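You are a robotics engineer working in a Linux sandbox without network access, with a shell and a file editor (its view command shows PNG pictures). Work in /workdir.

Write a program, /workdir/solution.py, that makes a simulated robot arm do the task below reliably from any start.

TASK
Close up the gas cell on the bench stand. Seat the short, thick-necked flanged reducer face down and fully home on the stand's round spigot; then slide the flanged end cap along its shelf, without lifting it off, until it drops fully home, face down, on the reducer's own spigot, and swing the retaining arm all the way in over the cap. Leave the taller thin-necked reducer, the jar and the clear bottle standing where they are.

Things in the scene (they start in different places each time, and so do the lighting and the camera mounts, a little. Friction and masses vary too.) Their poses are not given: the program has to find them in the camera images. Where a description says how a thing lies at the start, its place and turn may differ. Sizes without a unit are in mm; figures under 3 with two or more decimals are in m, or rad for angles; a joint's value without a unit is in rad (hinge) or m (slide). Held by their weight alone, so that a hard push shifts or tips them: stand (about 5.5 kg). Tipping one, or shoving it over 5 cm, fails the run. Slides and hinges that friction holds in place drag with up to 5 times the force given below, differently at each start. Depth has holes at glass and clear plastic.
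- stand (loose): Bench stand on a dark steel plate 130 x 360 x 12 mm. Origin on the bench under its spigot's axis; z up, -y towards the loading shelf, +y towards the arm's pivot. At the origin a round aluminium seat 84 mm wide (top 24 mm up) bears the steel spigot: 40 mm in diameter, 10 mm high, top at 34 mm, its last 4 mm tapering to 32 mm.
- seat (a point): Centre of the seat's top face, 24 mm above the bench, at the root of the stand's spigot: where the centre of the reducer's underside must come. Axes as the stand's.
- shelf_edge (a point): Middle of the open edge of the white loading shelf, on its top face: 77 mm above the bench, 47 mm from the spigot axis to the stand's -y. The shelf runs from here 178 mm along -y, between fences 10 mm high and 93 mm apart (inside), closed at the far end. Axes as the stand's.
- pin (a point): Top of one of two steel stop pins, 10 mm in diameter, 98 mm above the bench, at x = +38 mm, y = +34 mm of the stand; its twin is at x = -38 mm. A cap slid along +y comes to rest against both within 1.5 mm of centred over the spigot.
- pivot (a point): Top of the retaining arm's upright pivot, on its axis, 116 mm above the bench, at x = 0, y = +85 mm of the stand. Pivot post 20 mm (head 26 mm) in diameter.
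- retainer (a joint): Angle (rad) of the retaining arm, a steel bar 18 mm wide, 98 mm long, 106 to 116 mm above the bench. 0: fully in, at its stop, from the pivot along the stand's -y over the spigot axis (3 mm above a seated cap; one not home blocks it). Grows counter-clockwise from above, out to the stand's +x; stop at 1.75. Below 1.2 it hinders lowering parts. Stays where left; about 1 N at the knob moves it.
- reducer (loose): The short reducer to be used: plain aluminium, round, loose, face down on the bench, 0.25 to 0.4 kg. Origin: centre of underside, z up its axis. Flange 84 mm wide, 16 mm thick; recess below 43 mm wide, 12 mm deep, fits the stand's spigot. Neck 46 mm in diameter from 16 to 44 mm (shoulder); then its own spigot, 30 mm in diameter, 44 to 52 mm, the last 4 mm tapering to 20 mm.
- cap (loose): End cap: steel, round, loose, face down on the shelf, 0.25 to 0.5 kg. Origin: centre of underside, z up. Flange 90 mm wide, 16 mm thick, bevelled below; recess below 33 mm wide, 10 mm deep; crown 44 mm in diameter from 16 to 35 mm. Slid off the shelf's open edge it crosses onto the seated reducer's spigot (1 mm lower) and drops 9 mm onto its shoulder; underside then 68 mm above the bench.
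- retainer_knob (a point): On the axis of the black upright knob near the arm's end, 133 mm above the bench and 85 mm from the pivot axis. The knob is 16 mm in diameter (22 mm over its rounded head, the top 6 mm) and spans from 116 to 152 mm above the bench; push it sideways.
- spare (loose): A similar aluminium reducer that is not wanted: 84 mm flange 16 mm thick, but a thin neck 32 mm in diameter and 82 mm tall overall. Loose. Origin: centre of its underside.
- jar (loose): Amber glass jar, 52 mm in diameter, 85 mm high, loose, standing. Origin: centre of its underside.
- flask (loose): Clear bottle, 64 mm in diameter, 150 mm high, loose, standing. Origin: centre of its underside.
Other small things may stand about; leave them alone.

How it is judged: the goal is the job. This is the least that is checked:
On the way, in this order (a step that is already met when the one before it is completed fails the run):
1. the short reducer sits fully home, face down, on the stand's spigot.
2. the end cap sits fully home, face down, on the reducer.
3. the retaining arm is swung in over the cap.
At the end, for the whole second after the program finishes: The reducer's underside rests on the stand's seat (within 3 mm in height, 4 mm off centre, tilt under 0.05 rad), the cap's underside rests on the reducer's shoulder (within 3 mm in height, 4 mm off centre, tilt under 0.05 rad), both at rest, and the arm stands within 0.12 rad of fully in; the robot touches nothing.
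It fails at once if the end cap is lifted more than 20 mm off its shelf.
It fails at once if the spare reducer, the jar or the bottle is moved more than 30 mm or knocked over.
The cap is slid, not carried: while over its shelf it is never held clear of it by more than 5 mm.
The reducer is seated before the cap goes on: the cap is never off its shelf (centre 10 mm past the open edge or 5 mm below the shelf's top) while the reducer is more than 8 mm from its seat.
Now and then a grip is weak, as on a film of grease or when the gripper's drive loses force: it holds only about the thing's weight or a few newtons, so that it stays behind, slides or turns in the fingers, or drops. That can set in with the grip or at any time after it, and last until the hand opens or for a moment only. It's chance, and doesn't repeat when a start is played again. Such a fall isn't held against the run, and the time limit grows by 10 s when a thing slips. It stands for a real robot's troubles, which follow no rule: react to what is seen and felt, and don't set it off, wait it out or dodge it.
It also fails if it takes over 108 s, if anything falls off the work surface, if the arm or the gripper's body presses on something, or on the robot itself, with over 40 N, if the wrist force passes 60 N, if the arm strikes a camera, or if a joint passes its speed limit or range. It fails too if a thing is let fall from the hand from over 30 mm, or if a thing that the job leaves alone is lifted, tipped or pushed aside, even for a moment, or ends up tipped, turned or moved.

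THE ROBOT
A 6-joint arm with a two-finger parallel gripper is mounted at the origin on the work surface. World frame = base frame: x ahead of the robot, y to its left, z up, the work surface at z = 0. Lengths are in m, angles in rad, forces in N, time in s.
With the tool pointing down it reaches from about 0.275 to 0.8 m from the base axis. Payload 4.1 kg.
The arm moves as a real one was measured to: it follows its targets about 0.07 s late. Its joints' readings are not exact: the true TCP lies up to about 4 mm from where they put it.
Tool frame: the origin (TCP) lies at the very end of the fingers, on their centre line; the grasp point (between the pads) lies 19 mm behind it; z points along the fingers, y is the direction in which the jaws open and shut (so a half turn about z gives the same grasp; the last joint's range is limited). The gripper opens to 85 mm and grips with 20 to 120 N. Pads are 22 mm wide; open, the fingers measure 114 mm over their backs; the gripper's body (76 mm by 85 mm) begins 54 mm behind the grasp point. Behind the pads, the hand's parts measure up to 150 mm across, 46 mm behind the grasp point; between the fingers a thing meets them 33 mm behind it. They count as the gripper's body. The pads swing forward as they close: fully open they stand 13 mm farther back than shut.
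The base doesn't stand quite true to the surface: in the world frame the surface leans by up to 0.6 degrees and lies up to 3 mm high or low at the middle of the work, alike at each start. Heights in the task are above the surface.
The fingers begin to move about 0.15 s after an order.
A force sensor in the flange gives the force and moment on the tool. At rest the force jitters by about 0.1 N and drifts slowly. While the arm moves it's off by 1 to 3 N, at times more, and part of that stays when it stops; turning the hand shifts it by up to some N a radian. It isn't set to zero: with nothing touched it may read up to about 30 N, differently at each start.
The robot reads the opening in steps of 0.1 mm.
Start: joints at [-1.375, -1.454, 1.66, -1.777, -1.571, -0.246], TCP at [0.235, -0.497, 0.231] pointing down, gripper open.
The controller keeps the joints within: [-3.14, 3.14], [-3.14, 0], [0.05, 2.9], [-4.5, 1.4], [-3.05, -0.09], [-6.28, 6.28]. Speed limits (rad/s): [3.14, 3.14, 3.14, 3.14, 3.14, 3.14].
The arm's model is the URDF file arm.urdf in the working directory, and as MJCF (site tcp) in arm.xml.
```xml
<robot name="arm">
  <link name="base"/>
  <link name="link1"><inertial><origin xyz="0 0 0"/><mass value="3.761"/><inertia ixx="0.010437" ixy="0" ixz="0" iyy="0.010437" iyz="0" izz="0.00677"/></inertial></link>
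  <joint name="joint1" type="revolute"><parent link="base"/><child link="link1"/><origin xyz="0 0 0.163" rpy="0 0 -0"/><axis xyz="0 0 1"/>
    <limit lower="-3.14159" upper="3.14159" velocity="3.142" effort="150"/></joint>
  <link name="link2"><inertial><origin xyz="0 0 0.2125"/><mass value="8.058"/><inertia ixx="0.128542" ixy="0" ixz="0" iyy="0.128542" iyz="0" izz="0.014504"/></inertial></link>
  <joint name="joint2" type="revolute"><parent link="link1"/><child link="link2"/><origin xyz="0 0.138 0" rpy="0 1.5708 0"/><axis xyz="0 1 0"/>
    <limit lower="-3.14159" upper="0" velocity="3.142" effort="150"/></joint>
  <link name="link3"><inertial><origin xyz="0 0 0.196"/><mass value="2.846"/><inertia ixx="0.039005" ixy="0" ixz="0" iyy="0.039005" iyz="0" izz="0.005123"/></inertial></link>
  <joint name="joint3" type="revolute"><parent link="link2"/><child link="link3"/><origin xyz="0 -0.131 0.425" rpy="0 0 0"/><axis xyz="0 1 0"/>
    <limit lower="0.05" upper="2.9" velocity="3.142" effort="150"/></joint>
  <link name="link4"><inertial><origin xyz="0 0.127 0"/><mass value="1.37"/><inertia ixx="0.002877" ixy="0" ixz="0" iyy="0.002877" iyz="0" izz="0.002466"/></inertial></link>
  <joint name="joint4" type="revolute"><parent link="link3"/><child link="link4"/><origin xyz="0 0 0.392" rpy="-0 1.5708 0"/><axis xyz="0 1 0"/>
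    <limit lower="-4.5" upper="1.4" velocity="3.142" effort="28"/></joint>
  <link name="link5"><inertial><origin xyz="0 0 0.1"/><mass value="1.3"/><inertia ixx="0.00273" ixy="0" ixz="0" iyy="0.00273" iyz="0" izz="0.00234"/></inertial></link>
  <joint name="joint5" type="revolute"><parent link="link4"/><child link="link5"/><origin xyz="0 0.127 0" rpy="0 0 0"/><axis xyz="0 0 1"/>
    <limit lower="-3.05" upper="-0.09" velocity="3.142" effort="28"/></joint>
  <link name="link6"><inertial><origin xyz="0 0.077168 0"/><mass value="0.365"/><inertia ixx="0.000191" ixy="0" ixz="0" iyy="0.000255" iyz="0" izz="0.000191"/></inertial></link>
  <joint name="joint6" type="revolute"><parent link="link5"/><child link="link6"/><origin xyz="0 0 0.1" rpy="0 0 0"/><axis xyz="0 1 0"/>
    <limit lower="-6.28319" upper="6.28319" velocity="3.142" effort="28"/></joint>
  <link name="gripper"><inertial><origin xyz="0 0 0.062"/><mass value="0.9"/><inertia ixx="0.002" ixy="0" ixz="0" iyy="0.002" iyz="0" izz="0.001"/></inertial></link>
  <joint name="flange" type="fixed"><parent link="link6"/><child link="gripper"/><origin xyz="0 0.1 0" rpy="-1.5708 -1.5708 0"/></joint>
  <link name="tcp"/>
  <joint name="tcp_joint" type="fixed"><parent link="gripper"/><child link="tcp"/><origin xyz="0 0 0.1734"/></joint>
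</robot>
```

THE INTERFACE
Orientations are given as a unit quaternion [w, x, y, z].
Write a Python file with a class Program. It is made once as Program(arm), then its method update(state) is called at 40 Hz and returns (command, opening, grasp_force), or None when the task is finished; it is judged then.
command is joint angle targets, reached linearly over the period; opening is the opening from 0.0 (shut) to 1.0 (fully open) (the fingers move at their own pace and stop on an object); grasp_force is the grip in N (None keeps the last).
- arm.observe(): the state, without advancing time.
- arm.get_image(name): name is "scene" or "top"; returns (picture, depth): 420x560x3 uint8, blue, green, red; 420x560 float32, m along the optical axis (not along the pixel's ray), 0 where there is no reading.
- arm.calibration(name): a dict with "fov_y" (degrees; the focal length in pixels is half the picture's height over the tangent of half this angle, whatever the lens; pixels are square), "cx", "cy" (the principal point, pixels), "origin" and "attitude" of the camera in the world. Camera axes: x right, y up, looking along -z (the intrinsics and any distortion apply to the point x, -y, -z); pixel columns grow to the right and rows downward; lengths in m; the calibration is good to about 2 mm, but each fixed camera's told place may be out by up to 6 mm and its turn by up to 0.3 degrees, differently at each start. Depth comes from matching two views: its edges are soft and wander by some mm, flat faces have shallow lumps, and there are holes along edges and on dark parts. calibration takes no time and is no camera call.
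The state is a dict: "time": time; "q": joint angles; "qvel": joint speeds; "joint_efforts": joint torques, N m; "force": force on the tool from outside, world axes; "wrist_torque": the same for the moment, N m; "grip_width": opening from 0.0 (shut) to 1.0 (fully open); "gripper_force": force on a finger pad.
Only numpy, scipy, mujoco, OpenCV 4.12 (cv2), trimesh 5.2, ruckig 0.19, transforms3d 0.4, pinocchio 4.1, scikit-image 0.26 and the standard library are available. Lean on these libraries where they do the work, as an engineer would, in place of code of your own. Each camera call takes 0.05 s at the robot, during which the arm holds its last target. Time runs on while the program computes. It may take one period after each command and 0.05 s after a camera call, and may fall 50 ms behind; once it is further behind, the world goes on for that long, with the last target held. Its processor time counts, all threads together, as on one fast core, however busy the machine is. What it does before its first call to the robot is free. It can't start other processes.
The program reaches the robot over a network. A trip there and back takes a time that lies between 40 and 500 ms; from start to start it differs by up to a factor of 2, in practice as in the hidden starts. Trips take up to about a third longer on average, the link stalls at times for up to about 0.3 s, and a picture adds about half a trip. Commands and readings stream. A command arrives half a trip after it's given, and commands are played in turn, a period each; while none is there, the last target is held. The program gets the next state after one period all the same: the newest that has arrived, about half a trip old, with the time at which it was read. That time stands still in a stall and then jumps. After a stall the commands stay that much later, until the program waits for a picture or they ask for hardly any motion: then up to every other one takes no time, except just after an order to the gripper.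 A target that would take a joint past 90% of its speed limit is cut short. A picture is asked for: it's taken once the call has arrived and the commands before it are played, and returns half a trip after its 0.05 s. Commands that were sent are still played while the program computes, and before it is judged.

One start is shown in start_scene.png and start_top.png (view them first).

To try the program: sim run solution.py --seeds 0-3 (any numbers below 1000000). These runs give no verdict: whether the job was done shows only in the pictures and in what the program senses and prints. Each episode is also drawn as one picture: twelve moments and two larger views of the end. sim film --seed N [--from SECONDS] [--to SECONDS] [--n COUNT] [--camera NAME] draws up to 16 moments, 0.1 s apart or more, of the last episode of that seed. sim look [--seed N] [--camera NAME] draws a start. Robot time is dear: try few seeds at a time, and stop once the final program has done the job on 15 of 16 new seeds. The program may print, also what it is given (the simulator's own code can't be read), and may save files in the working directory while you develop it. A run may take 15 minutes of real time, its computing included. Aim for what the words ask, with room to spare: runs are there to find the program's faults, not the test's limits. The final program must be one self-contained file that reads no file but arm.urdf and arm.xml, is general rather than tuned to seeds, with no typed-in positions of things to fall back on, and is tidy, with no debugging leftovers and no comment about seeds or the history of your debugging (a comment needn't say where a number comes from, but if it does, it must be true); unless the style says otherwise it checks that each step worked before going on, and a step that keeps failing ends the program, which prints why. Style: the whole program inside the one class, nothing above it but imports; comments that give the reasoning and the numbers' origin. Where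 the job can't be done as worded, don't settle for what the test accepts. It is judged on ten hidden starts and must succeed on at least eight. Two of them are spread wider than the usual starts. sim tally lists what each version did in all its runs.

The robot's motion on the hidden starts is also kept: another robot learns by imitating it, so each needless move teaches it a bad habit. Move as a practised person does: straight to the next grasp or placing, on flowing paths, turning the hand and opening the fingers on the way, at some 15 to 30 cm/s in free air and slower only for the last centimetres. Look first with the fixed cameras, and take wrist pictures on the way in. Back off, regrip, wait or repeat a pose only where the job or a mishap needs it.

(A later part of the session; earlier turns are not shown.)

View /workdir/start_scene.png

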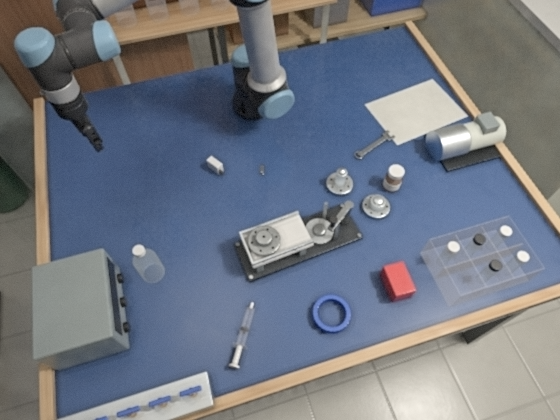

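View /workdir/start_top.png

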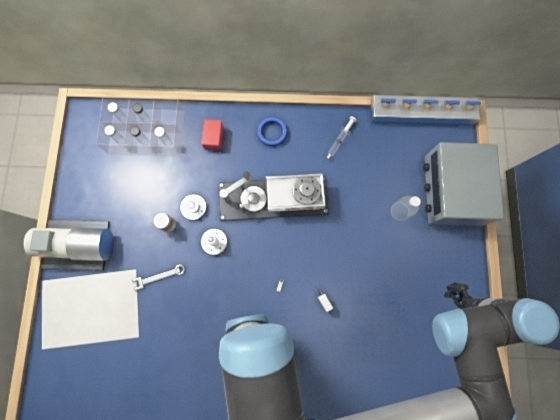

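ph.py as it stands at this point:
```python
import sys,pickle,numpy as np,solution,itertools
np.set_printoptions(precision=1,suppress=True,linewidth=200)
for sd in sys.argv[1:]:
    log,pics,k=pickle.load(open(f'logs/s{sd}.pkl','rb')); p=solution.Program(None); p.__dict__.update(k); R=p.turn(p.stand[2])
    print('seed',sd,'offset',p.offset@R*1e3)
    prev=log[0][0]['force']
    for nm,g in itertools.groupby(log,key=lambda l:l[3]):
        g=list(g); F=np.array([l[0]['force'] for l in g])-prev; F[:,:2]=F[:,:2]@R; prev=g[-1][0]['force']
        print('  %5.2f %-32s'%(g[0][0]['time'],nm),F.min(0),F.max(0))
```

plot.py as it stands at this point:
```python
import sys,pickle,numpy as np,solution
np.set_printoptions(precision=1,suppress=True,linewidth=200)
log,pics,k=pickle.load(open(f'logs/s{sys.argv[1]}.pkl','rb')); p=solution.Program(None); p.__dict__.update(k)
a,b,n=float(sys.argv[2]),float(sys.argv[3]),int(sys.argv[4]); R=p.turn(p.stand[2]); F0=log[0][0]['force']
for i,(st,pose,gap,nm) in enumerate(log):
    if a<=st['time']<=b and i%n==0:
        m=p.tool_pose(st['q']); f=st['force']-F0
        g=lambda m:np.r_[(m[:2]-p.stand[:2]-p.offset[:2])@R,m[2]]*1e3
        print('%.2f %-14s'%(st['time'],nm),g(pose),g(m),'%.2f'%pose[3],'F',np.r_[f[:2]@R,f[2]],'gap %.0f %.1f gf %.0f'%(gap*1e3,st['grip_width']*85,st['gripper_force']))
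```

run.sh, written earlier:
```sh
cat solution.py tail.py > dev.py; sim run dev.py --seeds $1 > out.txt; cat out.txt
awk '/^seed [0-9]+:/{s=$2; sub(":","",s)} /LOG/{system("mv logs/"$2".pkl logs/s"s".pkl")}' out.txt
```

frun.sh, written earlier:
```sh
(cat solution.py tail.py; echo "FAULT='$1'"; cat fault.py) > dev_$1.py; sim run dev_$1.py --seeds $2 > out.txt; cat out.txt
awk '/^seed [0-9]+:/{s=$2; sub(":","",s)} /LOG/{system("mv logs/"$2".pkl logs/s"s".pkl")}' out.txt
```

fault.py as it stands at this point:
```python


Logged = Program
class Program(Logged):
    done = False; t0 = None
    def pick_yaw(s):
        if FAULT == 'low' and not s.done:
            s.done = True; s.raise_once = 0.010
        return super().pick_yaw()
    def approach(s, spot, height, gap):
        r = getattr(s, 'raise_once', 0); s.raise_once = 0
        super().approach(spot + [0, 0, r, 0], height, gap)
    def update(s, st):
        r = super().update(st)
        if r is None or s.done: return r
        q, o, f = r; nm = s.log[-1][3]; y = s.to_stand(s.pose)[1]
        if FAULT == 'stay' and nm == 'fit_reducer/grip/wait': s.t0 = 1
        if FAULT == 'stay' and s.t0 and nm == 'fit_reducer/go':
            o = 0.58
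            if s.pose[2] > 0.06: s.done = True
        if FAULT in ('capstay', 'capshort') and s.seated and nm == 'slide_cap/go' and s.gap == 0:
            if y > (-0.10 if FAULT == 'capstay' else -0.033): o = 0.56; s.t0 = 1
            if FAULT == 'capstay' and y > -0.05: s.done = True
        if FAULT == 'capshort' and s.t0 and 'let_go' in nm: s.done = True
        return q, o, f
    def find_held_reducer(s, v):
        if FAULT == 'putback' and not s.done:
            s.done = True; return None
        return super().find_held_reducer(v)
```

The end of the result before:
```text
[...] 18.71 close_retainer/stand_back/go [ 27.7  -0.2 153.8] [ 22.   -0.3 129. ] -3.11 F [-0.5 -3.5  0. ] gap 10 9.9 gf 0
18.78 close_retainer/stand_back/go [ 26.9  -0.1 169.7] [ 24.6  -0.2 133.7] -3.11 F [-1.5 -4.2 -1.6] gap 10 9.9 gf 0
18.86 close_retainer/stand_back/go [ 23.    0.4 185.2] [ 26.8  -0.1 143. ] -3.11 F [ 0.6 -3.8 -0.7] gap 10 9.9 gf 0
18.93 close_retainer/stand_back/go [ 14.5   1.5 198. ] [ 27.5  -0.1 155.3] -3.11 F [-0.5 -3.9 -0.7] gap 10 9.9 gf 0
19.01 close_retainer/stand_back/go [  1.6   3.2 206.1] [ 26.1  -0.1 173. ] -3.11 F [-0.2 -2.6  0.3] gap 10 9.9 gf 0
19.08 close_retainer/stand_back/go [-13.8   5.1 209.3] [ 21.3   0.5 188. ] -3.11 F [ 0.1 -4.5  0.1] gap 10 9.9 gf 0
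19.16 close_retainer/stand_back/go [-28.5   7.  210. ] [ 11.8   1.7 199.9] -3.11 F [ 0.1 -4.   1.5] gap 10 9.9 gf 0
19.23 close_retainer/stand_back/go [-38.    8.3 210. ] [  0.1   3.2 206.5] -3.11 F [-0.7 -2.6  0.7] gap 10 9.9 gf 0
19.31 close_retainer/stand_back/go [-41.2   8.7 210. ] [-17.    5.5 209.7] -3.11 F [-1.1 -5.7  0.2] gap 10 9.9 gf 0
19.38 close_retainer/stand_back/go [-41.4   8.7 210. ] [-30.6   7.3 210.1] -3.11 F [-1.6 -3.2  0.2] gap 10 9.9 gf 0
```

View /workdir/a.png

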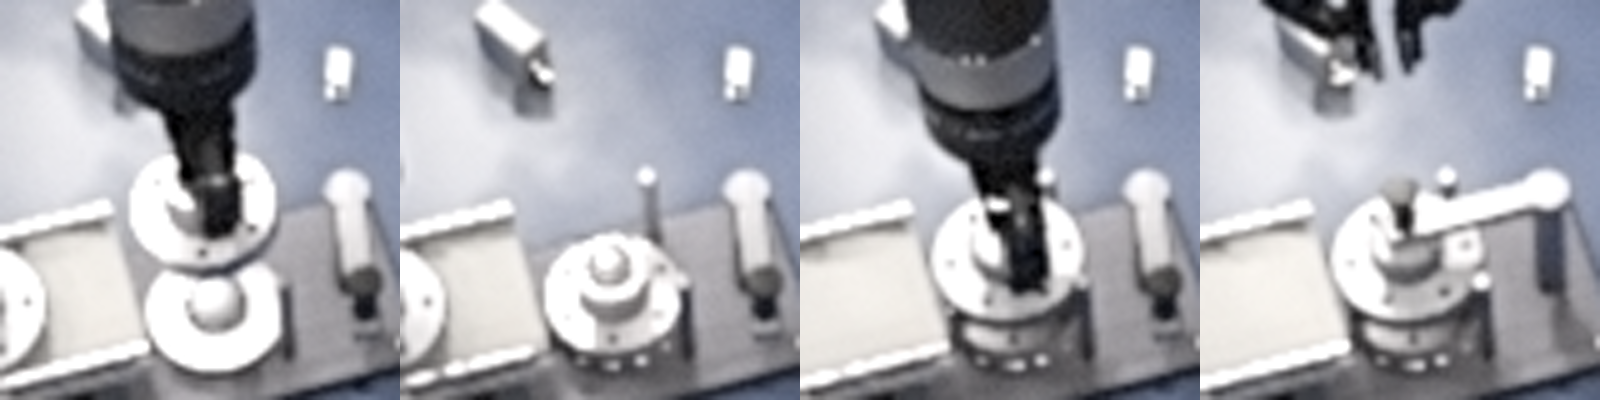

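```bash
cd /workdir; ls pics/*113*; python3 - <<'E'
import cv2,glob,numpy as np
f=sorted(glob.glob('pics/film_*_113.png'))[0]; print(f); im=cv2.imread(f)
T=[cv2.resize(im[225*(i//4):,300*(i%4):][85:160,70:170],None,fx=4,fy=4,interpolation=cv2.INTER_CUBIC) for i in range(4,12)]
big=cv2.resize(im[675:,600:][190:290,165:325],None,fx=10,fy=10,interpolation=cv2.INTER_CUBIC)
cv2.imwrite('a.png',np.vstack([np.hstack(T[:4]),np.hstack(T[4:]),big]))
E
```

View /workdir/a.png

```text
pics/film_56_113.png
pics/film_57_113.png
pics/film_56_113.png
```

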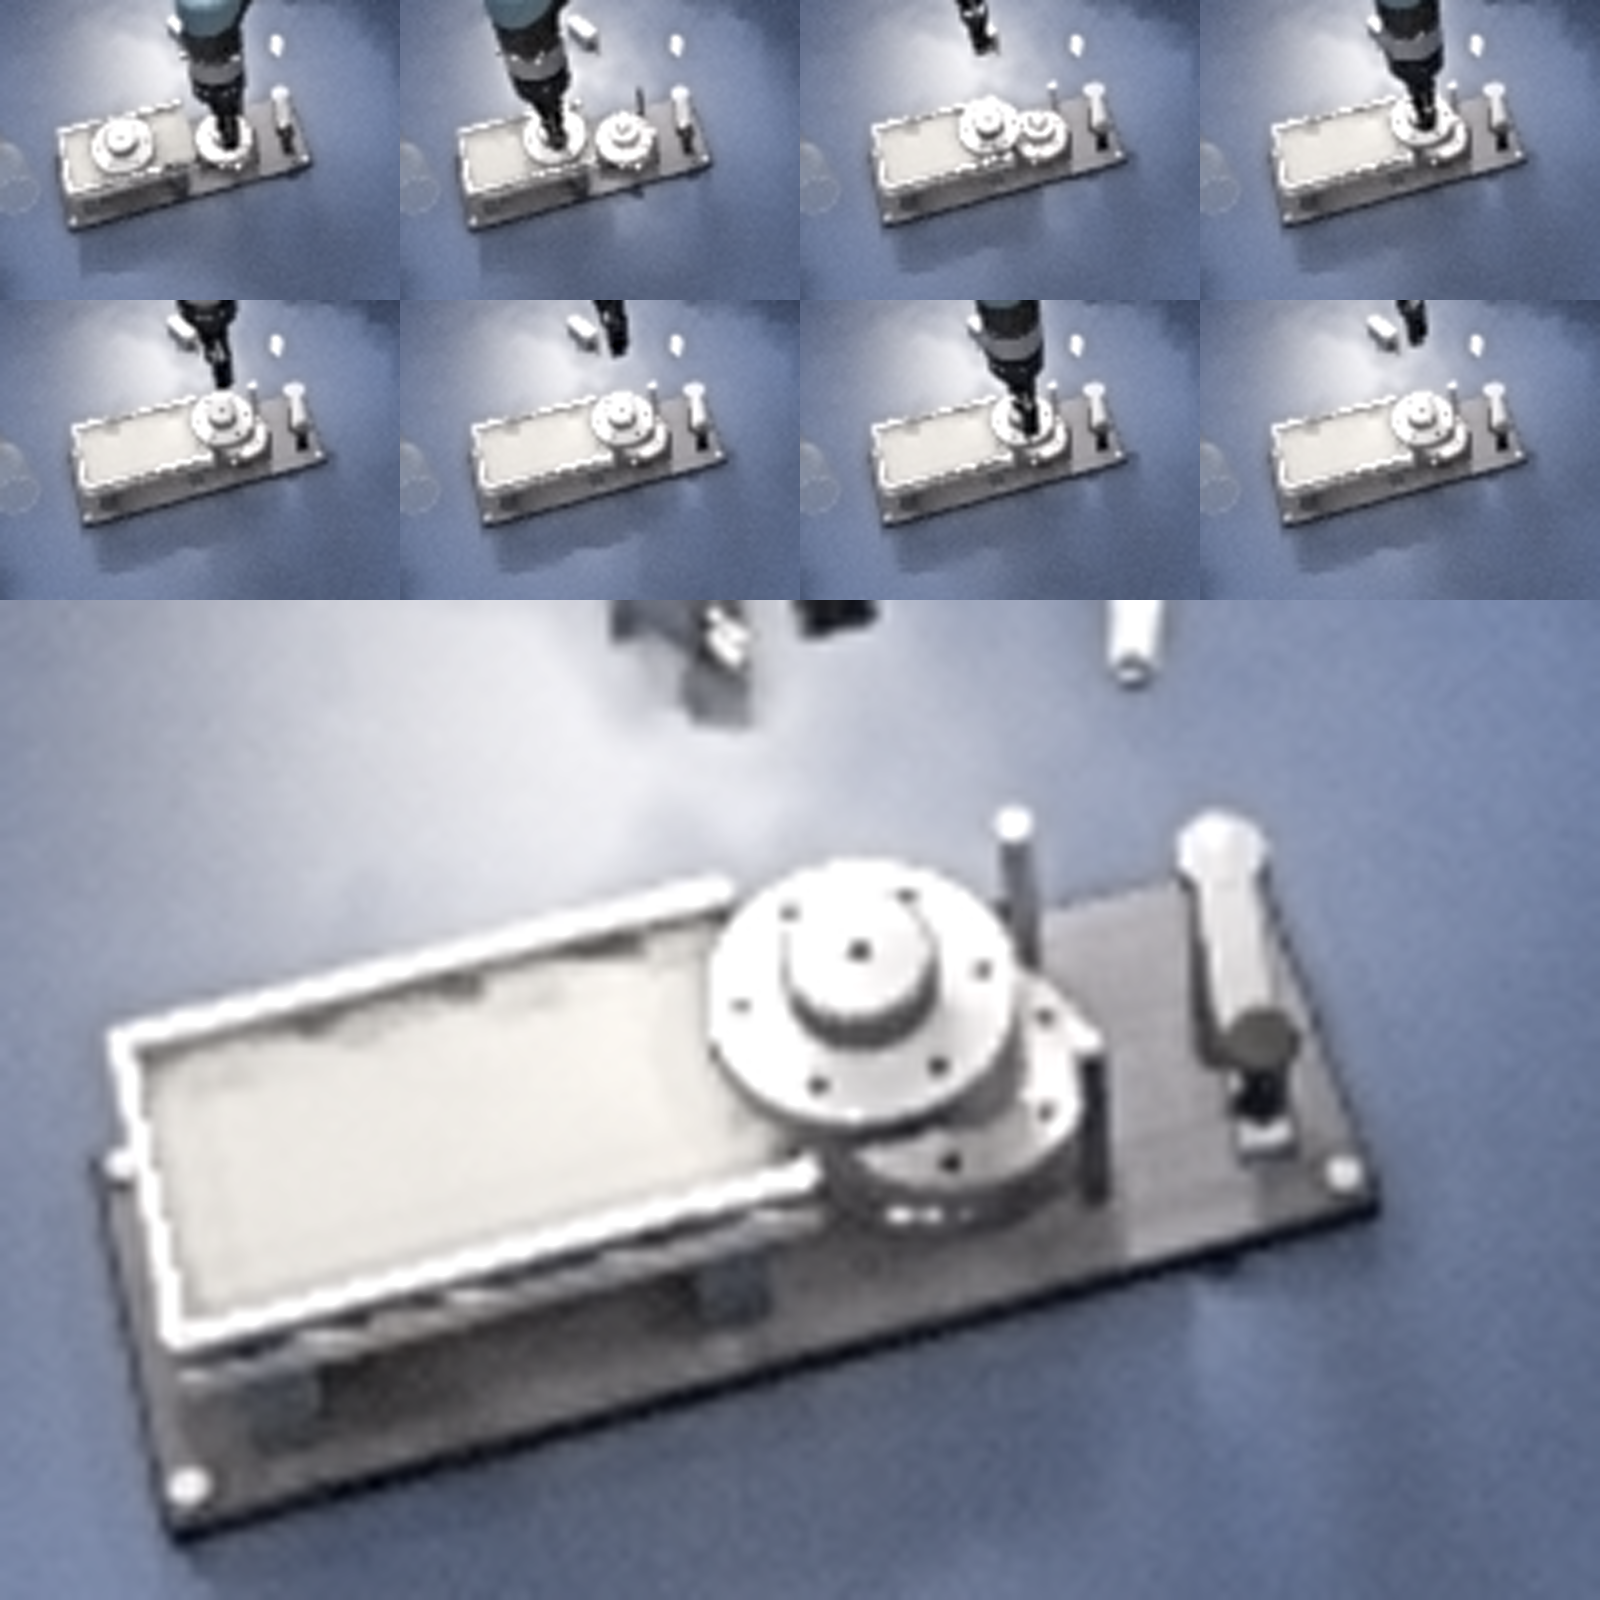

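```bash
cd /workdir; sed -i "s/-0.10 if FAULT == 'capstay'/-0.062 if FAULT == 'capstay'/; s/y > -0.05: s.done/y > -0.025: s.done/" fault.py; bash frun.sh capstay 113; python3 ph.py 113; python3 plot.py 113 17 27 2 | grep -v -e stand_back -e "gap 68 68" | cut -c1-140
```

```text
seed 113: ran (25.07 s, 0.1 s of it while the program computed)
  peaks (forces smoothed over 0.04 s; joint_speed as a share of its limit): {'wrist_N': 10.68, 'joint_speed': 0.47}
  printed:
    cap: it is not home on the reducer
    Done: reducer and cap are home and the retaining arm is in.
    LOG 7362
seed 113 drawn, picture: /workdir/pics/film_58_113.png
1 run
seed 113 offset [ 0.4 -1.5]
   0.00 fit_reducer/go                   [-2.8 -6.8 -3.7] [2.5 1.5 3.3]
   5.32 fit_reducer/grip/wait            [ 0.  -0.1  0.4] [9.3 0.9 6.3]
   5.65 fit_reducer/go                   [-10.9  -3.1 -12.4] [-5.9  2.6 10.7]
  10.31 fit_reducer/let_go/wait          [ 0.4 -0.6 -0.3] [ 0.8 -0.2  2.9]
  10.63 slide_cap/go                     [-1.8 -2.4 -2.4] [1.9 3.2 1.7]
  12.03 slide_cap/grip/wait              [-0.9 -0.7  0.5] [-0.4 -0.3  0.9]
  12.36 slide_cap/go                     [-2.7 -4.4 -2.1] [2.4 1.7 5.2]
  13.96 slide_cap/go/brake               [-1.3 -1.  -0.2] [0.  0.9 0.5]
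  14.16 stand_back/go                    [-0.5 -1.1 -2.5] [2.5 1.7 1.3]
  15.47 slide_cap/go                     [-1.2 -1.2 -1.9] [2.1 1.9 2.7]
  16.90 slide_cap/grip/wait              [-0.4  0.6 -0.3] [9.8 2.8 3.6]
  17.23 slide_cap/go                     [-10.5  -7.1  -8.7] [-8.2  0.   1.1]
  18.57 slide_cap/let_go/wait            [ 0.  -0.  -0.2] [0.5 0.6 4.2]
  18.90 close_retainer/go                [-2.3 -8.9 -3.4] [7.7 3.2 2.1]
  22.43 close_retainer/stand_back/go     [-9.  -0.3 -3.8] [2.5 6.6 5.2]
  23.48                                  [-0.6 -0.1  0.3] [-0.6 -0.1  0.3]
17.00 slide_cap/grip/wait [ -0.1 -51.9  95.5] [ -0.2 -51.8  95.6] -1.53 F [-0.3  0.2  0.5] gap 0 68.0 gf 0
17.05 slide_cap/grip/wait [ -0.1 -51.9  95.5] [ -0.2 -51.8  95.4] -1.53 F [-0.6  0.   1. ] gap 0 65.6 gf 0
17.10 slide_cap/grip/wait [ -0.1 -51.9  95.5] [ -0.1 -51.9  95.4] -1.53 F [-0.3 -0.1  0.9] gap 0 58.6 gf 0
17.15 slide_cap/grip/wait [ -0.1 -51.9  95.5] [ -0.1 -51.9  95.5] -1.53 F [-0.3  0.1  0.9] gap 0 51.3 gf 0
17.20 slide_cap/grip/wait [ -0.1 -51.9  95.5] [ -0.1 -51.9  95.5] -1.53 F [9.6 2.1 4.2] gap 0 43.8 gf 5
17.25 slide_cap/go   [ -0.1 -51.8  95.5] [  0.2 -51.9  95.8] -1.53 F [0.7 1.2 4. ] gap 0 42.8 gf 20
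17.30 slide_cap/go   [ -0.1 -51.   95.5] [  0.2 -51.9  95.8] -1.53 F [0.9 1.2 3.6] gap 0 42.8 gf 20
17.35 slide_cap/go   [ -0.1 -49.   95.5] [  0.2 -51.9  95.8] -1.53 F [0.9 0.9 3.7] gap 0 42.8 gf 20
17.40 slide_cap/go   [ -0.1 -45.5  95.5] [  0.2 -51.9  95.8] -1.53 F [0.9 0.9 3.4] gap 0 42.8 gf 20
17.45 slide_cap/go   [ -0.1 -40.8  95.5] [  0.2 -51.8  95.8] -1.53 F [ 1.4 -0.5  2.2] gap 0 42.6 gf 20
17.50 slide_cap/go   [ -0.1 -35.4  95.5] [  0.2 -51.3  95.8] -1.53 F [ 1.  -3.6  1.6] gap 0 42.6 gf 20
17.55 slide_cap/go   [ -0.  -29.9  95.5] [  0.1 -49.7  95.8] -1.53 F [ 0.1 -5.   1.2] gap 0 42.6 gf 20
17.60 slide_cap/go   [ -0.  -24.5  95.5] [ -0.  -46.5  95.7] -1.53 F [ 0.5 -4.1  0.4] gap 0 42.6 gf 20
17.65 slide_cap/go   [ -0.  -19.6  95.5] [ -0.  -41.9  95.6] -1.53 F [-0.2 -4.2 -1. ] gap 0 42.6 gf 20
17.70 slide_cap/go   [ -0.  -15.7  95.5] [ -0.1 -36.6  95.6] -1.53 F [-0.  -3.  -1.6] gap 0 42.6 gf 21
17.75 slide_cap/go   [ -0.  -12.9  95.5] [ -0.1 -31.   95.5] -1.53 F [ 0.  -1.7 -1.2] gap 0 42.6 gf 21
17.80 slide_cap/go   [ -0.  -10.9  95.4] [ -0.1 -25.6  95.4] -1.53 F [ 0.5 -1.6 -3.2] gap 0 42.6 gf 21
17.85 slide_cap/go   [-0.  -9.3 95.4] [ -0.1 -20.5  95.3] -1.53 F [ 0.2 -0.2 -2. ] gap 0 42.6 gf 21
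17.90 slide_cap/go   [ 0.  -7.8 95.4] [ -0.1 -16.4  95.3] -1.53 F [ 0.2 -2.  -2.6] gap 0 42.6 gf 21
17.95 slide_cap/go   [-0.  -6.3 95.4] [ -0.1 -13.3  95.3] -1.53 F [ 0.3 -1.5 -3.2] gap 0 42.6 gf 21
18.00 slide_cap/go   [-0.  -4.9 95.4] [ -0.1 -11.2  95.3] -1.53 F [ 0.2 -1.1 -2.3] gap 0 42.6 gf 21
18.05 slide_cap/go   [-0.  -3.7 95.3] [-0.1 -9.5 95.2] -1.53 F [-0.3 -1.4 -2.4] gap 0 42.6 gf 21
18.10 slide_cap/go   [ 0.  -2.7 95.3] [-0.1 -8.  95.2] -1.53 F [-0.1 -0.9 -2.9] gap 0 42.6 gf 21
18.15 slide_cap/go   [-0.  -2.  95.3] [-0.1 -6.5 95.2] -1.53 F [ 0.2 -0.9 -2.7] gap 0 42.6 gf 21
18.20 slide_cap/go   [-0.  -1.3 95.3] [-0.1 -5.1 95.1] -1.53 F [ 0.1 -0.3 -2.9] gap 0 42.6 gf 21
18.25 slide_cap/go   [ 0.  -0.7 95.2] [-0.2 -3.8 95.1] -1.53 F [-0.  -0.2 -3.6] gap 0 42.6 gf 21
18.30 slide_cap/go   [-0.  -0.2 95.2] [-0.2 -2.8 95. ] -1.53 F [ 0.3  0.7 -3.2] gap 0 42.6 gf 21
18.35 slide_cap/go   [-0.   0.3 95.2] [-0.2 -1.9 95. ] -1.53 F [ 0.4  0.1 -3.9] gap 0 42.6 gf 21
18.40 slide_cap/go   [-0.   0.6 95.2] [-0.2 -1.3 95. ] -1.53 F [-0.1 -0.6 -4. ] gap 0 42.6 gf 21
18.45 slide_cap/go   [-0.   0.8 95.1] [-0.2 -0.7 94.9] -1.53 F [ 0.  -0.4 -4.5] gap 0 42.6 gf 21
18.50 slide_cap/go   [-0.   0.8 95.1] [-0.2 -0.1 94.9] -1.53 F [ 0.1 -0.  -3.7] gap 0 42.6 gf 21
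18.55 slide_cap/go   [-0.   0.8 95.1] [-0.2  0.4 94.9] -1.53 F [-0.4 -0.4 -3.9] gap 0 42.6 gf 21
18.60 slide_cap/let_go/wait [-0.   0.8 95.1] [-0.2  0.7 94.9] -1.53 F [-0.3  0.2 -4. ] gap 68 42.6 gf 21
18.65 slide_cap/let_go/wait [-0.   0.8 95.1] [-0.2  0.9 94.8] -1.53 F [-0.3 -0.  -3.9] gap 68 42.6 gf 21
18.70 slide_cap/let_go/wait [-0.   0.8 95.1] [-0.2  1.  94.8] -1.53 F [ 0.  -0.2 -3.8] gap 68 42.6 gf 21
18.74 slide_cap/let_go/wait [-0.   0.8 95.1] [-0.2  1.  94.8] -1.53 F [-0.1 -0.1 -3.9] gap 68 42.6 gf 21
18.80 slide_cap/let_go/wait [-0.   0.8 95.1] [-0.2  1.  94.8] -1.53 F [-0.2 -0.1 -4. ] gap 68 42.6 gf 21
18.85 slide_cap/let_go/wait [-0.   0.8 95.1] [-0.2  1.  94.8] -1.53 F [-0.1 -0.2 -3.7] gap 68 42.6 gf 21
18.90 close_retainer/go [-0.   0.8 95.1] [-0.1  0.9 94.9] -1.53 F [-0.4 -0.   0.5] gap 68 48.4 gf 0
19.53 close_retainer/go [  2.8   4.3 154.5] [ -0.3   1.  110.8] -1.53 F [-0.6 -0.8 -2.5] gap 10 68.0 gf 0
19.57 close_retainer/go [  5.9   8.1 163.6] [ -0.2   1.  118.8] -1.54 F [-1.7 -0.4 -0.5] gap 10 68.0 gf 0
19.63 close_retainer/go [ 10.4  13.6 171.2] [  0.2   1.2 131.4] -1.54 F [-0.9 -0.  -0.4] gap 10 68.0 gf 0
19.68 close_retainer/go [ 16.1  20.6 176.6] [  1.    2.  142.3] -1.55 F [1.2 0.4 1.3] gap 10 68.0 gf 0
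19.73 close_retainer/go [ 22.8  29.  179.8] [  2.7   4.  152.6] -1.56 F [ 0.1 -1.3  2.2] gap 10 68.0 gf 0
19.78 close_retainer/go [ 30.5  38.4 181.4] [  5.6   7.4 162. ] -1.57 F [-1.  -2.   1.9] gap 10 68.0 gf 0
19.83 close_retainer/go [ 38.8  48.7 181.9] [  9.9  12.5 169.9] -1.58 F [-0.1 -2.5  1.3] gap 10 65.6 gf 0
19.88 close_retainer/go [ 47.5  59.4 181.9] [ 15.4  19.2 175.7] -1.60 F [-2.1 -1.5  0.1] gap 10 58.6 gf 0
19.93 close_retainer/go [ 55.9  69.8 181.6] [ 22.   27.3 179.4] -1.61 F [-0.8  0.   0.5] gap 10 51.3 gf 0
19.98 close_retainer/go [ 63.8  79.5 180.4] [ 29.4  36.6 181.3] -1.62 F [-0.3  0.2  0.9] gap 10 43.8 gf 0
20.03 close_retainer/go [ 70.9  88.2 177.7] [ 37.6  46.8 182. ] -1.63 F [ 0.8 -0.7  0.4] gap 10 36.2 gf 0
20.08 close_retainer/go [ 76.9  95.7 172.9] [ 46.1  57.3 182.1] -1.64 F [0.3 0.2 1.4] gap 10 28.7 gf 0
20.13 close_retainer/go [ 81.7 101.6 166. ] [ 54.5  67.8 181.8] -1.64 F [ 1.9 -0.8  0.4] gap 10 21.2 gf 0
20.18 close_retainer/go [ 85.2 105.9 157.5] [ 62.5  77.7 180.7] -1.65 F [1.  0.2 1.8] gap 10 13.7 gf 0
20.23 close_retainer/go [ 87.3 108.5 148.5] [ 69.8  86.5 178.2] -1.65 F [ 1.7 -0.2 -0.2] gap 10 10.2 gf 0
20.28 close_retainer/go [ 88.3 109.6 140.1] [ 76.   94.2 173.8] -1.65 F [-0.6  0.3  1.4] gap 10 9.9 gf 0
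20.33 close_retainer/go [ 88.6 109.3 133.7] [ 81.  100.4 167.3] -1.65 F [ 0.  -0.2  2. ] gap 10 9.9 gf 0
20.38 close_retainer/go [ 88.5 107.8 129.6] [ 84.7 105.1 159.1] -1.65 F [-0.6 -0.   0.8] gap 10 9.9 gf 0
20.43 close_retainer/go [ 88.2 105.3 127.7] [ 87.  108.  150.2] -1.65 F [-0.9  0.4  1.4] gap 10 9.9 gf 0
20.48 close_retainer/go [ 87.8 102.1 127.1] [ 88.1 109.5 141.7] -1.65 F [ 0.2 -0.2  0.6] gap 10 9.9 gf 0
20.53 close_retainer/go [ 87.5  98.4 127. ] [ 88.4 109.4 134.8] -1.66 F [ 0.7 -0.8 -0.7] gap 10 9.9 gf 0
20.58 close_retainer/go [ 87.3  94.1 127. ] [ 88.2 108.2 130.2] -1.69 F [ 0.9  0.  -0.9] gap 10 9.9 gf 0
20.63 close_retainer/go [ 87.3  89.4 127. ] [ 88.  105.9 127.9] -1.73 F [ 0.4 -0.4 -0.4] gap 10 9.9 gf 0
20.68 close_retainer/go [ 87.3  84.1 127. ] [ 87.7 102.8 127. ] -1.78 F [-0.2 -0.5  0. ] gap 10 9.9 gf 0
20.73 close_retainer/go [ 87.   78.7 127. ] [ 87.5  99.1 126.8] -1.84 F [ 0.1 -0.1 -0.1] gap 10 9.9 gf 0
20.78 close_retainer/go [ 86.4  73.2 127. ] [ 87.4  94.9 126.9] -1.91 F [ 0.9 -0.7 -0.4] gap 10 9.9 gf 0
20.82 close_retainer/go [ 85.5  67.8 127. ] [ 87.3  91.  127. ] -1.97 F [ 0.5 -1.   0.7] gap 10 9.9 gf 0
20.88 close_retainer/go [ 84.3  62.5 127. ] [ 87.3  85.3 127. ] -2.03 F [ 2.   2.4 -0.3] gap 10 9.9 gf 2
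20.93 close_retainer/go [ 82.7  57.2 127. ] [ 87.2  80.  127. ] -2.10 F [2.2 1.2 1.1] gap 10 9.9 gf 2
20.98 close_retainer/go [ 80.8  52.1 127. ] [ 86.7  74.5 127. ] -2.16 F [4.8 1.9 0.7] gap 10 9.9 gf 2
21.03 close_retainer/go [ 78.6  47.1 127. ] [ 85.9  69.  127. ] -2.22 F [4.7 2.6 0.1] gap 10 9.9 gf 2
21.08 close_retainer/go [ 76.   42.2 127. ] [ 84.8  63.7 127.1] -2.28 F [ 5.3  3.1 -0. ] gap 10 9.9 gf 2
21.13 close_retainer/go [ 73.2  37.6 127. ] [ 83.3  58.3 127.1] -2.35 F [ 4.8  0.1 -1.6] gap 10 9.9 gf 2
21.18 close_retainer/go [ 70.1  33.  127. ] [ 81.5  53.2 127.1] -2.41 F [ 6.1  0.1 -2. ] gap 10 9.9 gf 2
21.23 close_retainer/go [ 66.7  28.7 127. ] [ 79.3  48.1 127.1] -2.47 F [ 5.5 -0.4 -0.8] gap 10 9.9 gf 2
21.28 close_retainer/go [ 63.   24.7 127. ] [ 76.8  43.1 127.1] -2.54 F [ 5.6 -2.6  0.9] gap 10 9.9 gf 2
21.33 close_retainer/go [ 59.1  20.8 127. ] [ 74.1  38.4 127.1] -2.60 F [ 5.3 -3.  -0. ] gap 10 9.9 gf 2
21.38 close_retainer/go [ 55.   17.3 127. ] [ 71.   33.8 127.1] -2.66 F [ 7.7 -2.4  0.2] gap 10 9.9 gf 3
21.43 close_retainer/go [ 50.6  13.9 127. ] [ 67.7  29.4 127.2] -2.72 F [ 5.9 -3.7 -1.1] gap 10 10.1 gf 3
21.48 close_retainer/go [ 46.   10.9 127. ] [ 64.1  25.2 127.1] -2.79 F [ 6.1 -5.1 -1.1] gap 10 10.1 gf 3
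21.53 close_retainer/go [ 41.3   8.2 127. ] [ 60.2  21.3 127.2] -2.85 F [ 7.4 -5.7 -1.6] gap 10 10.1 gf 3
21.58 close_retainer/go [ 36.6   5.8 127. ] [ 56.1  17.6 127.2] -2.91 F [ 7.8 -5.9 -2.5] gap 10 10.1 gf 3
21.63 close_retainer/go [ 32.4   3.9 127. ] [ 51.7  14.2 127.2] -2.96 F [ 6.6 -7.  -2.7] gap 10 10.1 gf 3
21.68 close_retainer/go [ 29.1   2.6 127. ] [ 47.2  11.  127.2] -3.00 F [ 5.3 -7.4 -2.8] gap 10 10.1 gf 3
21.73 close_retainer/go [ 26.9   1.7 127. ] [ 42.5   8.2 127.2] -3.03 F [ 6.  -8.  -2.5] gap 10 10.1 gf 3
21.78 close_retainer/go [ 25.4   1.2 127. ] [ 37.8   5.7 127.2] -3.05 F [ 6.1 -9.  -1.5] gap 10 10.1 gf 3
21.83 close_retainer/go [ 24.2   0.9 127. ] [ 33.5   3.8 127.1] -3.06 F [ 2.5 -8.5 -2.8] gap 10 10.1 gf 3
21.88 close_retainer/go [ 23.3   0.6 127. ] [ 30.5   2.6 127.1] -3.07 F [ 3.1 -7.6 -1.4] gap 10 10.1 gf 3
21.93 close_retainer/go [ 22.6   0.4 127. ] [ 27.5   1.5 127.1] -3.08 F [ 4.8 -7.8 -2.1] gap 10 10.1 gf 2
21.98 close_retainer/go [ 22.    0.3 127. ] [ 25.8   0.9 127.1] -3.09 F [ 4.7 -7.6 -1.8] gap 10 10.1 gf 2
22.03 close_retainer/go [ 21.6   0.2 127. ] [ 24.6   0.5 127.2] -3.09 F [ 3.3 -8.4 -1.9] gap 10 10.1 gf 2
22.08 close_retainer/go [ 21.2   0.1 127. ] [ 23.6   0.2 127.2] -3.10 F [ 3.3 -7.8 -2. ] gap 10 10.1 gf 2
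22.13 close_retainer/go [ 20.8  -0.  127. ] [ 22.9   0.  127.1] -3.10 F [ 2.9 -8.3 -1.7] gap 10 10.1 gf 2
22.18 close_retainer/go [ 20.5  -0.1 127. ] [ 22.3  -0.1 127.2] -3.11 F [ 3.2 -8.  -2. ] gap 10 10.1 gf 2
22.23 close_retainer/go [ 20.2  -0.2 127. ] [ 21.9  -0.3 127.1] -3.11 F [ 2.9 -7.9 -1.9] gap 10 10.1 gf 2
22.28 close_retainer/go [ 20.1  -0.2 127. ] [ 21.5  -0.4 127.2] -3.11 F [ 3.3 -8.  -1.4] gap 10 10.1 gf 2
22.33 close_retainer/go [ 20.   -0.2 127. ] [ 21.1  -0.4 127.1] -3.11 F [ 3.2 -8.7 -1.6] gap 10 10.1 gf 2
22.38 close_retainer/go [ 20.   -0.2 127. ] [ 20.8  -0.5 127.2] -3.11 F [ 5.4 -8.6 -2.2] gap 10 10.1 gf 4
23.48                [-41.4   8.7 210. ] [-34.    7.8 210.1] -3.11 F [-2.1 -3.5  0.5] gap 10 9.9 gf 0
```

```bash
cd /workdir; sed -i "s/else -0.033/else -0.024/" fault.py; bash frun.sh capshort 113; python3 ph.py 113 | tail -n +8; python3 plot.py 113 17.3 19.6 1 | grep -v -e stand_back -e "gap 68 68" -e close_ | cut -c1-140
```

```text
seed 113: ran (29.42 s, 0.15 s of it while the program computed)
  peaks (forces smoothed over 0.04 s; joint_speed as a share of its limit): {'wrist_N': 10.73, 'joint_speed': 0.47}
  printed:
    cap: it is not home on the reducer
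    cap: it is not home on the reducer
    Done: reducer and cap are home and the retaining arm is in.
    LOG 7362
seed 113 drawn, picture: /workdir/pics/film_59_113.png
1 run
  12.36 slide_cap/go                     [-2.7 -4.4 -4.1] [2.4 1.7 5.2]
  14.51 slide_cap/let_go/wait            [-0.5 -0.2 -0.5] [-0.1  0.4  0.1]
  14.81 stand_back/go                    [-0.5 -1.5 -2. ] [2.4 2.1 4. ]
  16.12 slide_cap/go                     [-1.7 -2.1 -3.8] [2.7 1.2 1.7]
  17.52 slide_cap/grip/wait              [ 0.2 -0.6  0.1] [1.7 0.2 2. ]
  17.85 slide_cap/go                     [-3.7 -2.6 -1.6] [0.6 5.9 5.3]
  18.48 slide_cap/go/brake               [-1.2 -6.   0.4] [ 0.2 -0.6  3.5]
  18.68 stand_back/go                    [-0.8 -5.5 -4.3] [ 3.7 -0.6  0.7]
  19.98 slide_cap/go                     [-1.7 -2.2 -2.3] [2.  1.9 1.7]
  21.42 slide_cap/grip/wait              [-1.6  0.1 -1.5] [-0.3  0.8  1. ]
  21.74 slide_cap/go                     [-1.7 -4.8 -6.1] [0.2 2.2 2.4]
  22.89 slide_cap/let_go/wait            [-0.8 -0.8 -0.4] [-0.1  0.6  4.5]
  23.22 close_retainer/go                [-2.9 -9.3 -4.6] [8.5 4.2 2. ]
  26.73 close_retainer/stand_back/go     [-9.4 -0.6 -4.1] [2.1 6.2 4.6]
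  27.77                                  [ 1.  -1.8  0.4] [ 1.  -1.8  0.4]
17.38 slide_cap/go   [  0.  -15.5  96.1] [ -2.2 -14.7 109.4] -1.53 F [ 1.3 -0.6 -0.8] gap 0 68.0 gf 0
17.40 slide_cap/go   [  0.  -15.5  95.8] [ -1.1 -15.1 106.9] -1.53 F [ 0.8 -0.5 -0.1] gap 0 68.0 gf 0
17.43 slide_cap/go   [  0.  -15.5  95.6] [ -0.5 -15.3 104.6] -1.53 F [ 0.8 -0.3 -0.9] gap 0 68.0 gf 0
17.45 slide_cap/go   [  0.  -15.5  95.5] [ -0.3 -15.3 102.5] -1.53 F [ 0.6 -0.  -0.8] gap 0 68.0 gf 0
17.48 slide_cap/go   [  0.  -15.5  95.5] [ -0.1 -15.4 100.7] -1.53 F [-0.8 -0.3 -0.3] gap 0 68.0 gf 0
17.50 slide_cap/go   [  0.  -15.5  95.5] [ -0.1 -15.4  99.2] -1.53 F [-0.7 -0.3 -0.3] gap 0 68.0 gf 0
17.52 slide_cap/grip/wait [  0.  -15.5  95.5] [ -0.1 -15.4  97.9] -1.53 F [-0.3 -0.1 -0.2] gap 0 68.0 gf 0
17.55 slide_cap/grip/wait [  0.  -15.5  95.5] [ -0.  -15.4  97.1] -1.53 F [ 0.1 -0.7 -0. ] gap 0 68.0 gf 0
17.57 slide_cap/grip/wait [  0.  -15.5  95.5] [ -0.  -15.4  96.3] -1.53 F [ 1.  -0.7 -0.2] gap 0 68.0 gf 0
17.60 slide_cap/grip/wait [  0.  -15.5  95.5] [ -0.1 -15.4  95.8] -1.53 F [ 0.3 -0.5 -0.1] gap 0 68.0 gf 0
17.62 slide_cap/grip/wait [  0.  -15.5  95.5] [ -0.1 -15.4  95.6] -1.53 F [-0.5 -0.7 -0.2] gap 0 68.0 gf 0
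17.65 slide_cap/grip/wait [  0.  -15.5  95.5] [ -0.  -15.4  95.4] -1.53 F [-0.4 -0.9  0.2] gap 0 68.0 gf 0
17.67 slide_cap/grip/wait [  0.  -15.5  95.5] [ -0.  -15.4  95.4] -1.53 F [-0.1 -0.5  0.5] gap 0 66.6 gf 0
17.70 slide_cap/grip/wait [  0.  -15.5  95.5] [  0.  -15.4  95.4] -1.53 F [-0.1 -0.6  0.3] gap 0 62.2 gf 0
17.73 slide_cap/grip/wait [  0.  -15.5  95.5] [  0.  -15.5  95.4] -1.53 F [-0.3 -0.8  0.2] gap 0 58.6 gf 0
17.75 slide_cap/grip/wait [  0.  -15.5  95.5] [  0.  -15.5  95.5] -1.53 F [-0.2 -0.4  0.3] gap 0 55.0 gf 0
17.77 slide_cap/grip/wait [  0.  -15.5  95.5] [  0.  -15.5  95.5] -1.53 F [-0.4 -0.6  0.5] gap 0 51.3 gf 0
17.80 slide_cap/grip/wait [  0.  -15.5  95.5] [  0.  -15.5  95.5] -1.53 F [-0.2 -0.5  0.2] gap 0 47.5 gf 0
17.82 slide_cap/grip/wait [  0.  -15.5  95.5] [  0.  -15.5  95.5] -1.53 F [-0.2 -0.3  1.6] gap 0 43.8 gf 1
17.85 slide_cap/go   [  0.  -15.5  95.5] [ -0.  -15.5  95.6] -1.53 F [-3.9  1.7  7. ] gap 0 42.8 gf 20
17.88 slide_cap/go   [  0.  -15.4  95.5] [ -0.  -15.5  95.6] -1.53 F [-2.9  0.7  5.3] gap 0 42.8 gf 20
17.90 slide_cap/go   [  0.  -15.3  95.5] [ -0.  -15.5  95.6] -1.53 F [-2.9  0.4  5.1] gap 0 42.6 gf 20
17.93 slide_cap/go   [  0.  -15.1  95.5] [ -0.  -15.5  95.6] -1.53 F [-2.9  0.6  4.8] gap 0 42.6 gf 20
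17.95 slide_cap/go   [  0.  -14.7  95.5] [ -0.  -15.5  95.7] -1.53 F [-2.8  0.6  5. ] gap 0 42.6 gf 20
17.98 slide_cap/go   [  0.  -14.2  95.5] [ -0.  -15.5  95.6] -1.53 F [-2.9  0.6  4.9] gap 0 42.6 gf 20
18.00 slide_cap/go   [ -0.  -13.7  95.6] [ -0.  -15.5  95.6] -1.53 F [-2.9  0.5  4.9] gap 0 42.6 gf 20
18.02 slide_cap/go   [ -0.  -13.   95.6] [ -0.  -15.5  95.6] -1.53 F [-2.9  0.4  4.6] gap 0 42.6 gf 20
18.05 slide_cap/go   [ -0.  -12.2  95.6] [ -0.  -15.5  95.6] -1.53 F [-0.7 -1.7  0.5] gap 0 42.6 gf 20
18.07 slide_cap/go   [ -0.  -11.5  95.6] [  0.  -15.5  95.6] -1.53 F [-0.6 -1.8  1. ] gap 0 42.6 gf 20
18.10 slide_cap/go   [ -0.  -10.7  95.5] [ -0.  -15.4  95.6] -1.53 F [-0.6 -2.5  0.4] gap 0 42.6 gf 20
18.12 slide_cap/go   [-0.  -9.9 95.5] [ -0.  -15.2  95.6] -1.53 F [-0.6 -2.3  0.8] gap 0 42.6 gf 20
18.15 slide_cap/go   [-0.  -9.2 95.5] [ -0.  -14.9  95.6] -1.53 F [-0.5 -2.3  0.9] gap 0 42.6 gf 20
18.18 slide_cap/go   [-0.  -8.4 95.5] [ -0.  -14.5  95.6] -1.53 F [-0.5 -2.9  1.3] gap 0 42.6 gf 20
18.20 slide_cap/go   [-0.  -7.7 95.5] [ -0.  -14.   95.6] -1.53 F [-0.2 -1.8  0.6] gap 0 42.6 gf 20
18.23 slide_cap/go   [-0.  -6.9 95.5] [ -0.  -13.4  95.6] -1.53 F [-0.4 -1.6  0.6] gap 0 42.6 gf 20
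18.25 slide_cap/go   [-0.  -6.2 95.5] [ -0.  -12.7  95.6] -1.53 F [-0.1 -1.7  0. ] gap 0 42.6 gf 20
18.27 slide_cap/go   [-0.  -5.5 95.5] [ -0.  -11.9  95.6] -1.53 F [ 0.  -2.1  0.7] gap 0 42.6 gf 20
18.30 slide_cap/go   [-0.  -4.8 95.5] [ -0.  -11.2  95.6] -1.53 F [ 0.3 -1.2  1.1] gap 0 42.6 gf 20
18.32 slide_cap/go   [-0.  -4.1 95.5] [ -0.  -10.4  95.6] -1.53 F [-0.4 -1.6  0.5] gap 0 42.6 gf 20
18.35 slide_cap/go   [-0.  -3.6 95.5] [-0.  -9.6 95.6] -1.53 F [ 0.5 -0.8  0.4] gap 0 42.5 gf 20
18.38 slide_cap/go   [-0.  -3.1 95.5] [-0.  -8.8 95.6] -1.53 F [-0.3 -0.6  0.5] gap 0 42.4 gf 20
18.40 slide_cap/go   [-0.  -2.6 95.5] [-0.  -7.9 95.6] -1.53 F [-0.4  1.   0.6] gap 0 42.3 gf 20
18.43 slide_cap/go   [-0.  -2.2 95.5] [-0.  -7.  95.5] -1.53 F [-0.3  3.3  0.4] gap 0 41.9 gf 20
18.45 slide_cap/go   [-0.  -1.9 95.5] [-0.  -6.1 95.4] -1.53 F [-0.1  5.5  0.2] gap 0 40.9 gf 20
18.48 slide_cap/go/brake [-0.  -1.6 95.5] [-0.1 -5.2 95.4] -1.53 F [-0.2  2.3  0.9] gap 0 37.3 gf 4
18.50 slide_cap/go/brake [-0.  -1.4 95.5] [-0.1 -4.8 95.4] -1.53 F [0.1 0.4 1. ] gap 0 33.4 gf 0
18.52 slide_cap/go/brake [-0.  -1.2 95.5] [-0.  -4.3 95.5] -1.53 F [-0.1 -0.4  0.9] gap 0 29.5 gf 0
18.55 slide_cap/go/brake [-0.  -1.  95.5] [-0.  -3.7 95.5] -1.53 F [-0.5 -0.4  0.6] gap 0 25.5 gf 0
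18.57 slide_cap/go/brake [-0.  -0.9 95.5] [-0.  -3.2 95.5] -1.53 F [-0.3 -0.1  0.8] gap 0 21.4 gf 0
18.60 slide_cap/go/brake [-0.  -0.8 95.5] [-0.  -2.7 95.5] -1.53 F [-1.3  3.9  2.7] gap 0 17.5 gf 4
18.62 slide_cap/go/brake [-0.  -0.8 95.5] [-0.  -2.1 95.5] -1.53 F [-0.8  5.   3.7] gap 0 13.5 gf 4
18.65 slide_cap/go/brake [-0.  -0.8 95.5] [ 0.  -1.7 95.5] -1.53 F [-0.8  3.5  2.2] gap 0 9.5 gf 2
```

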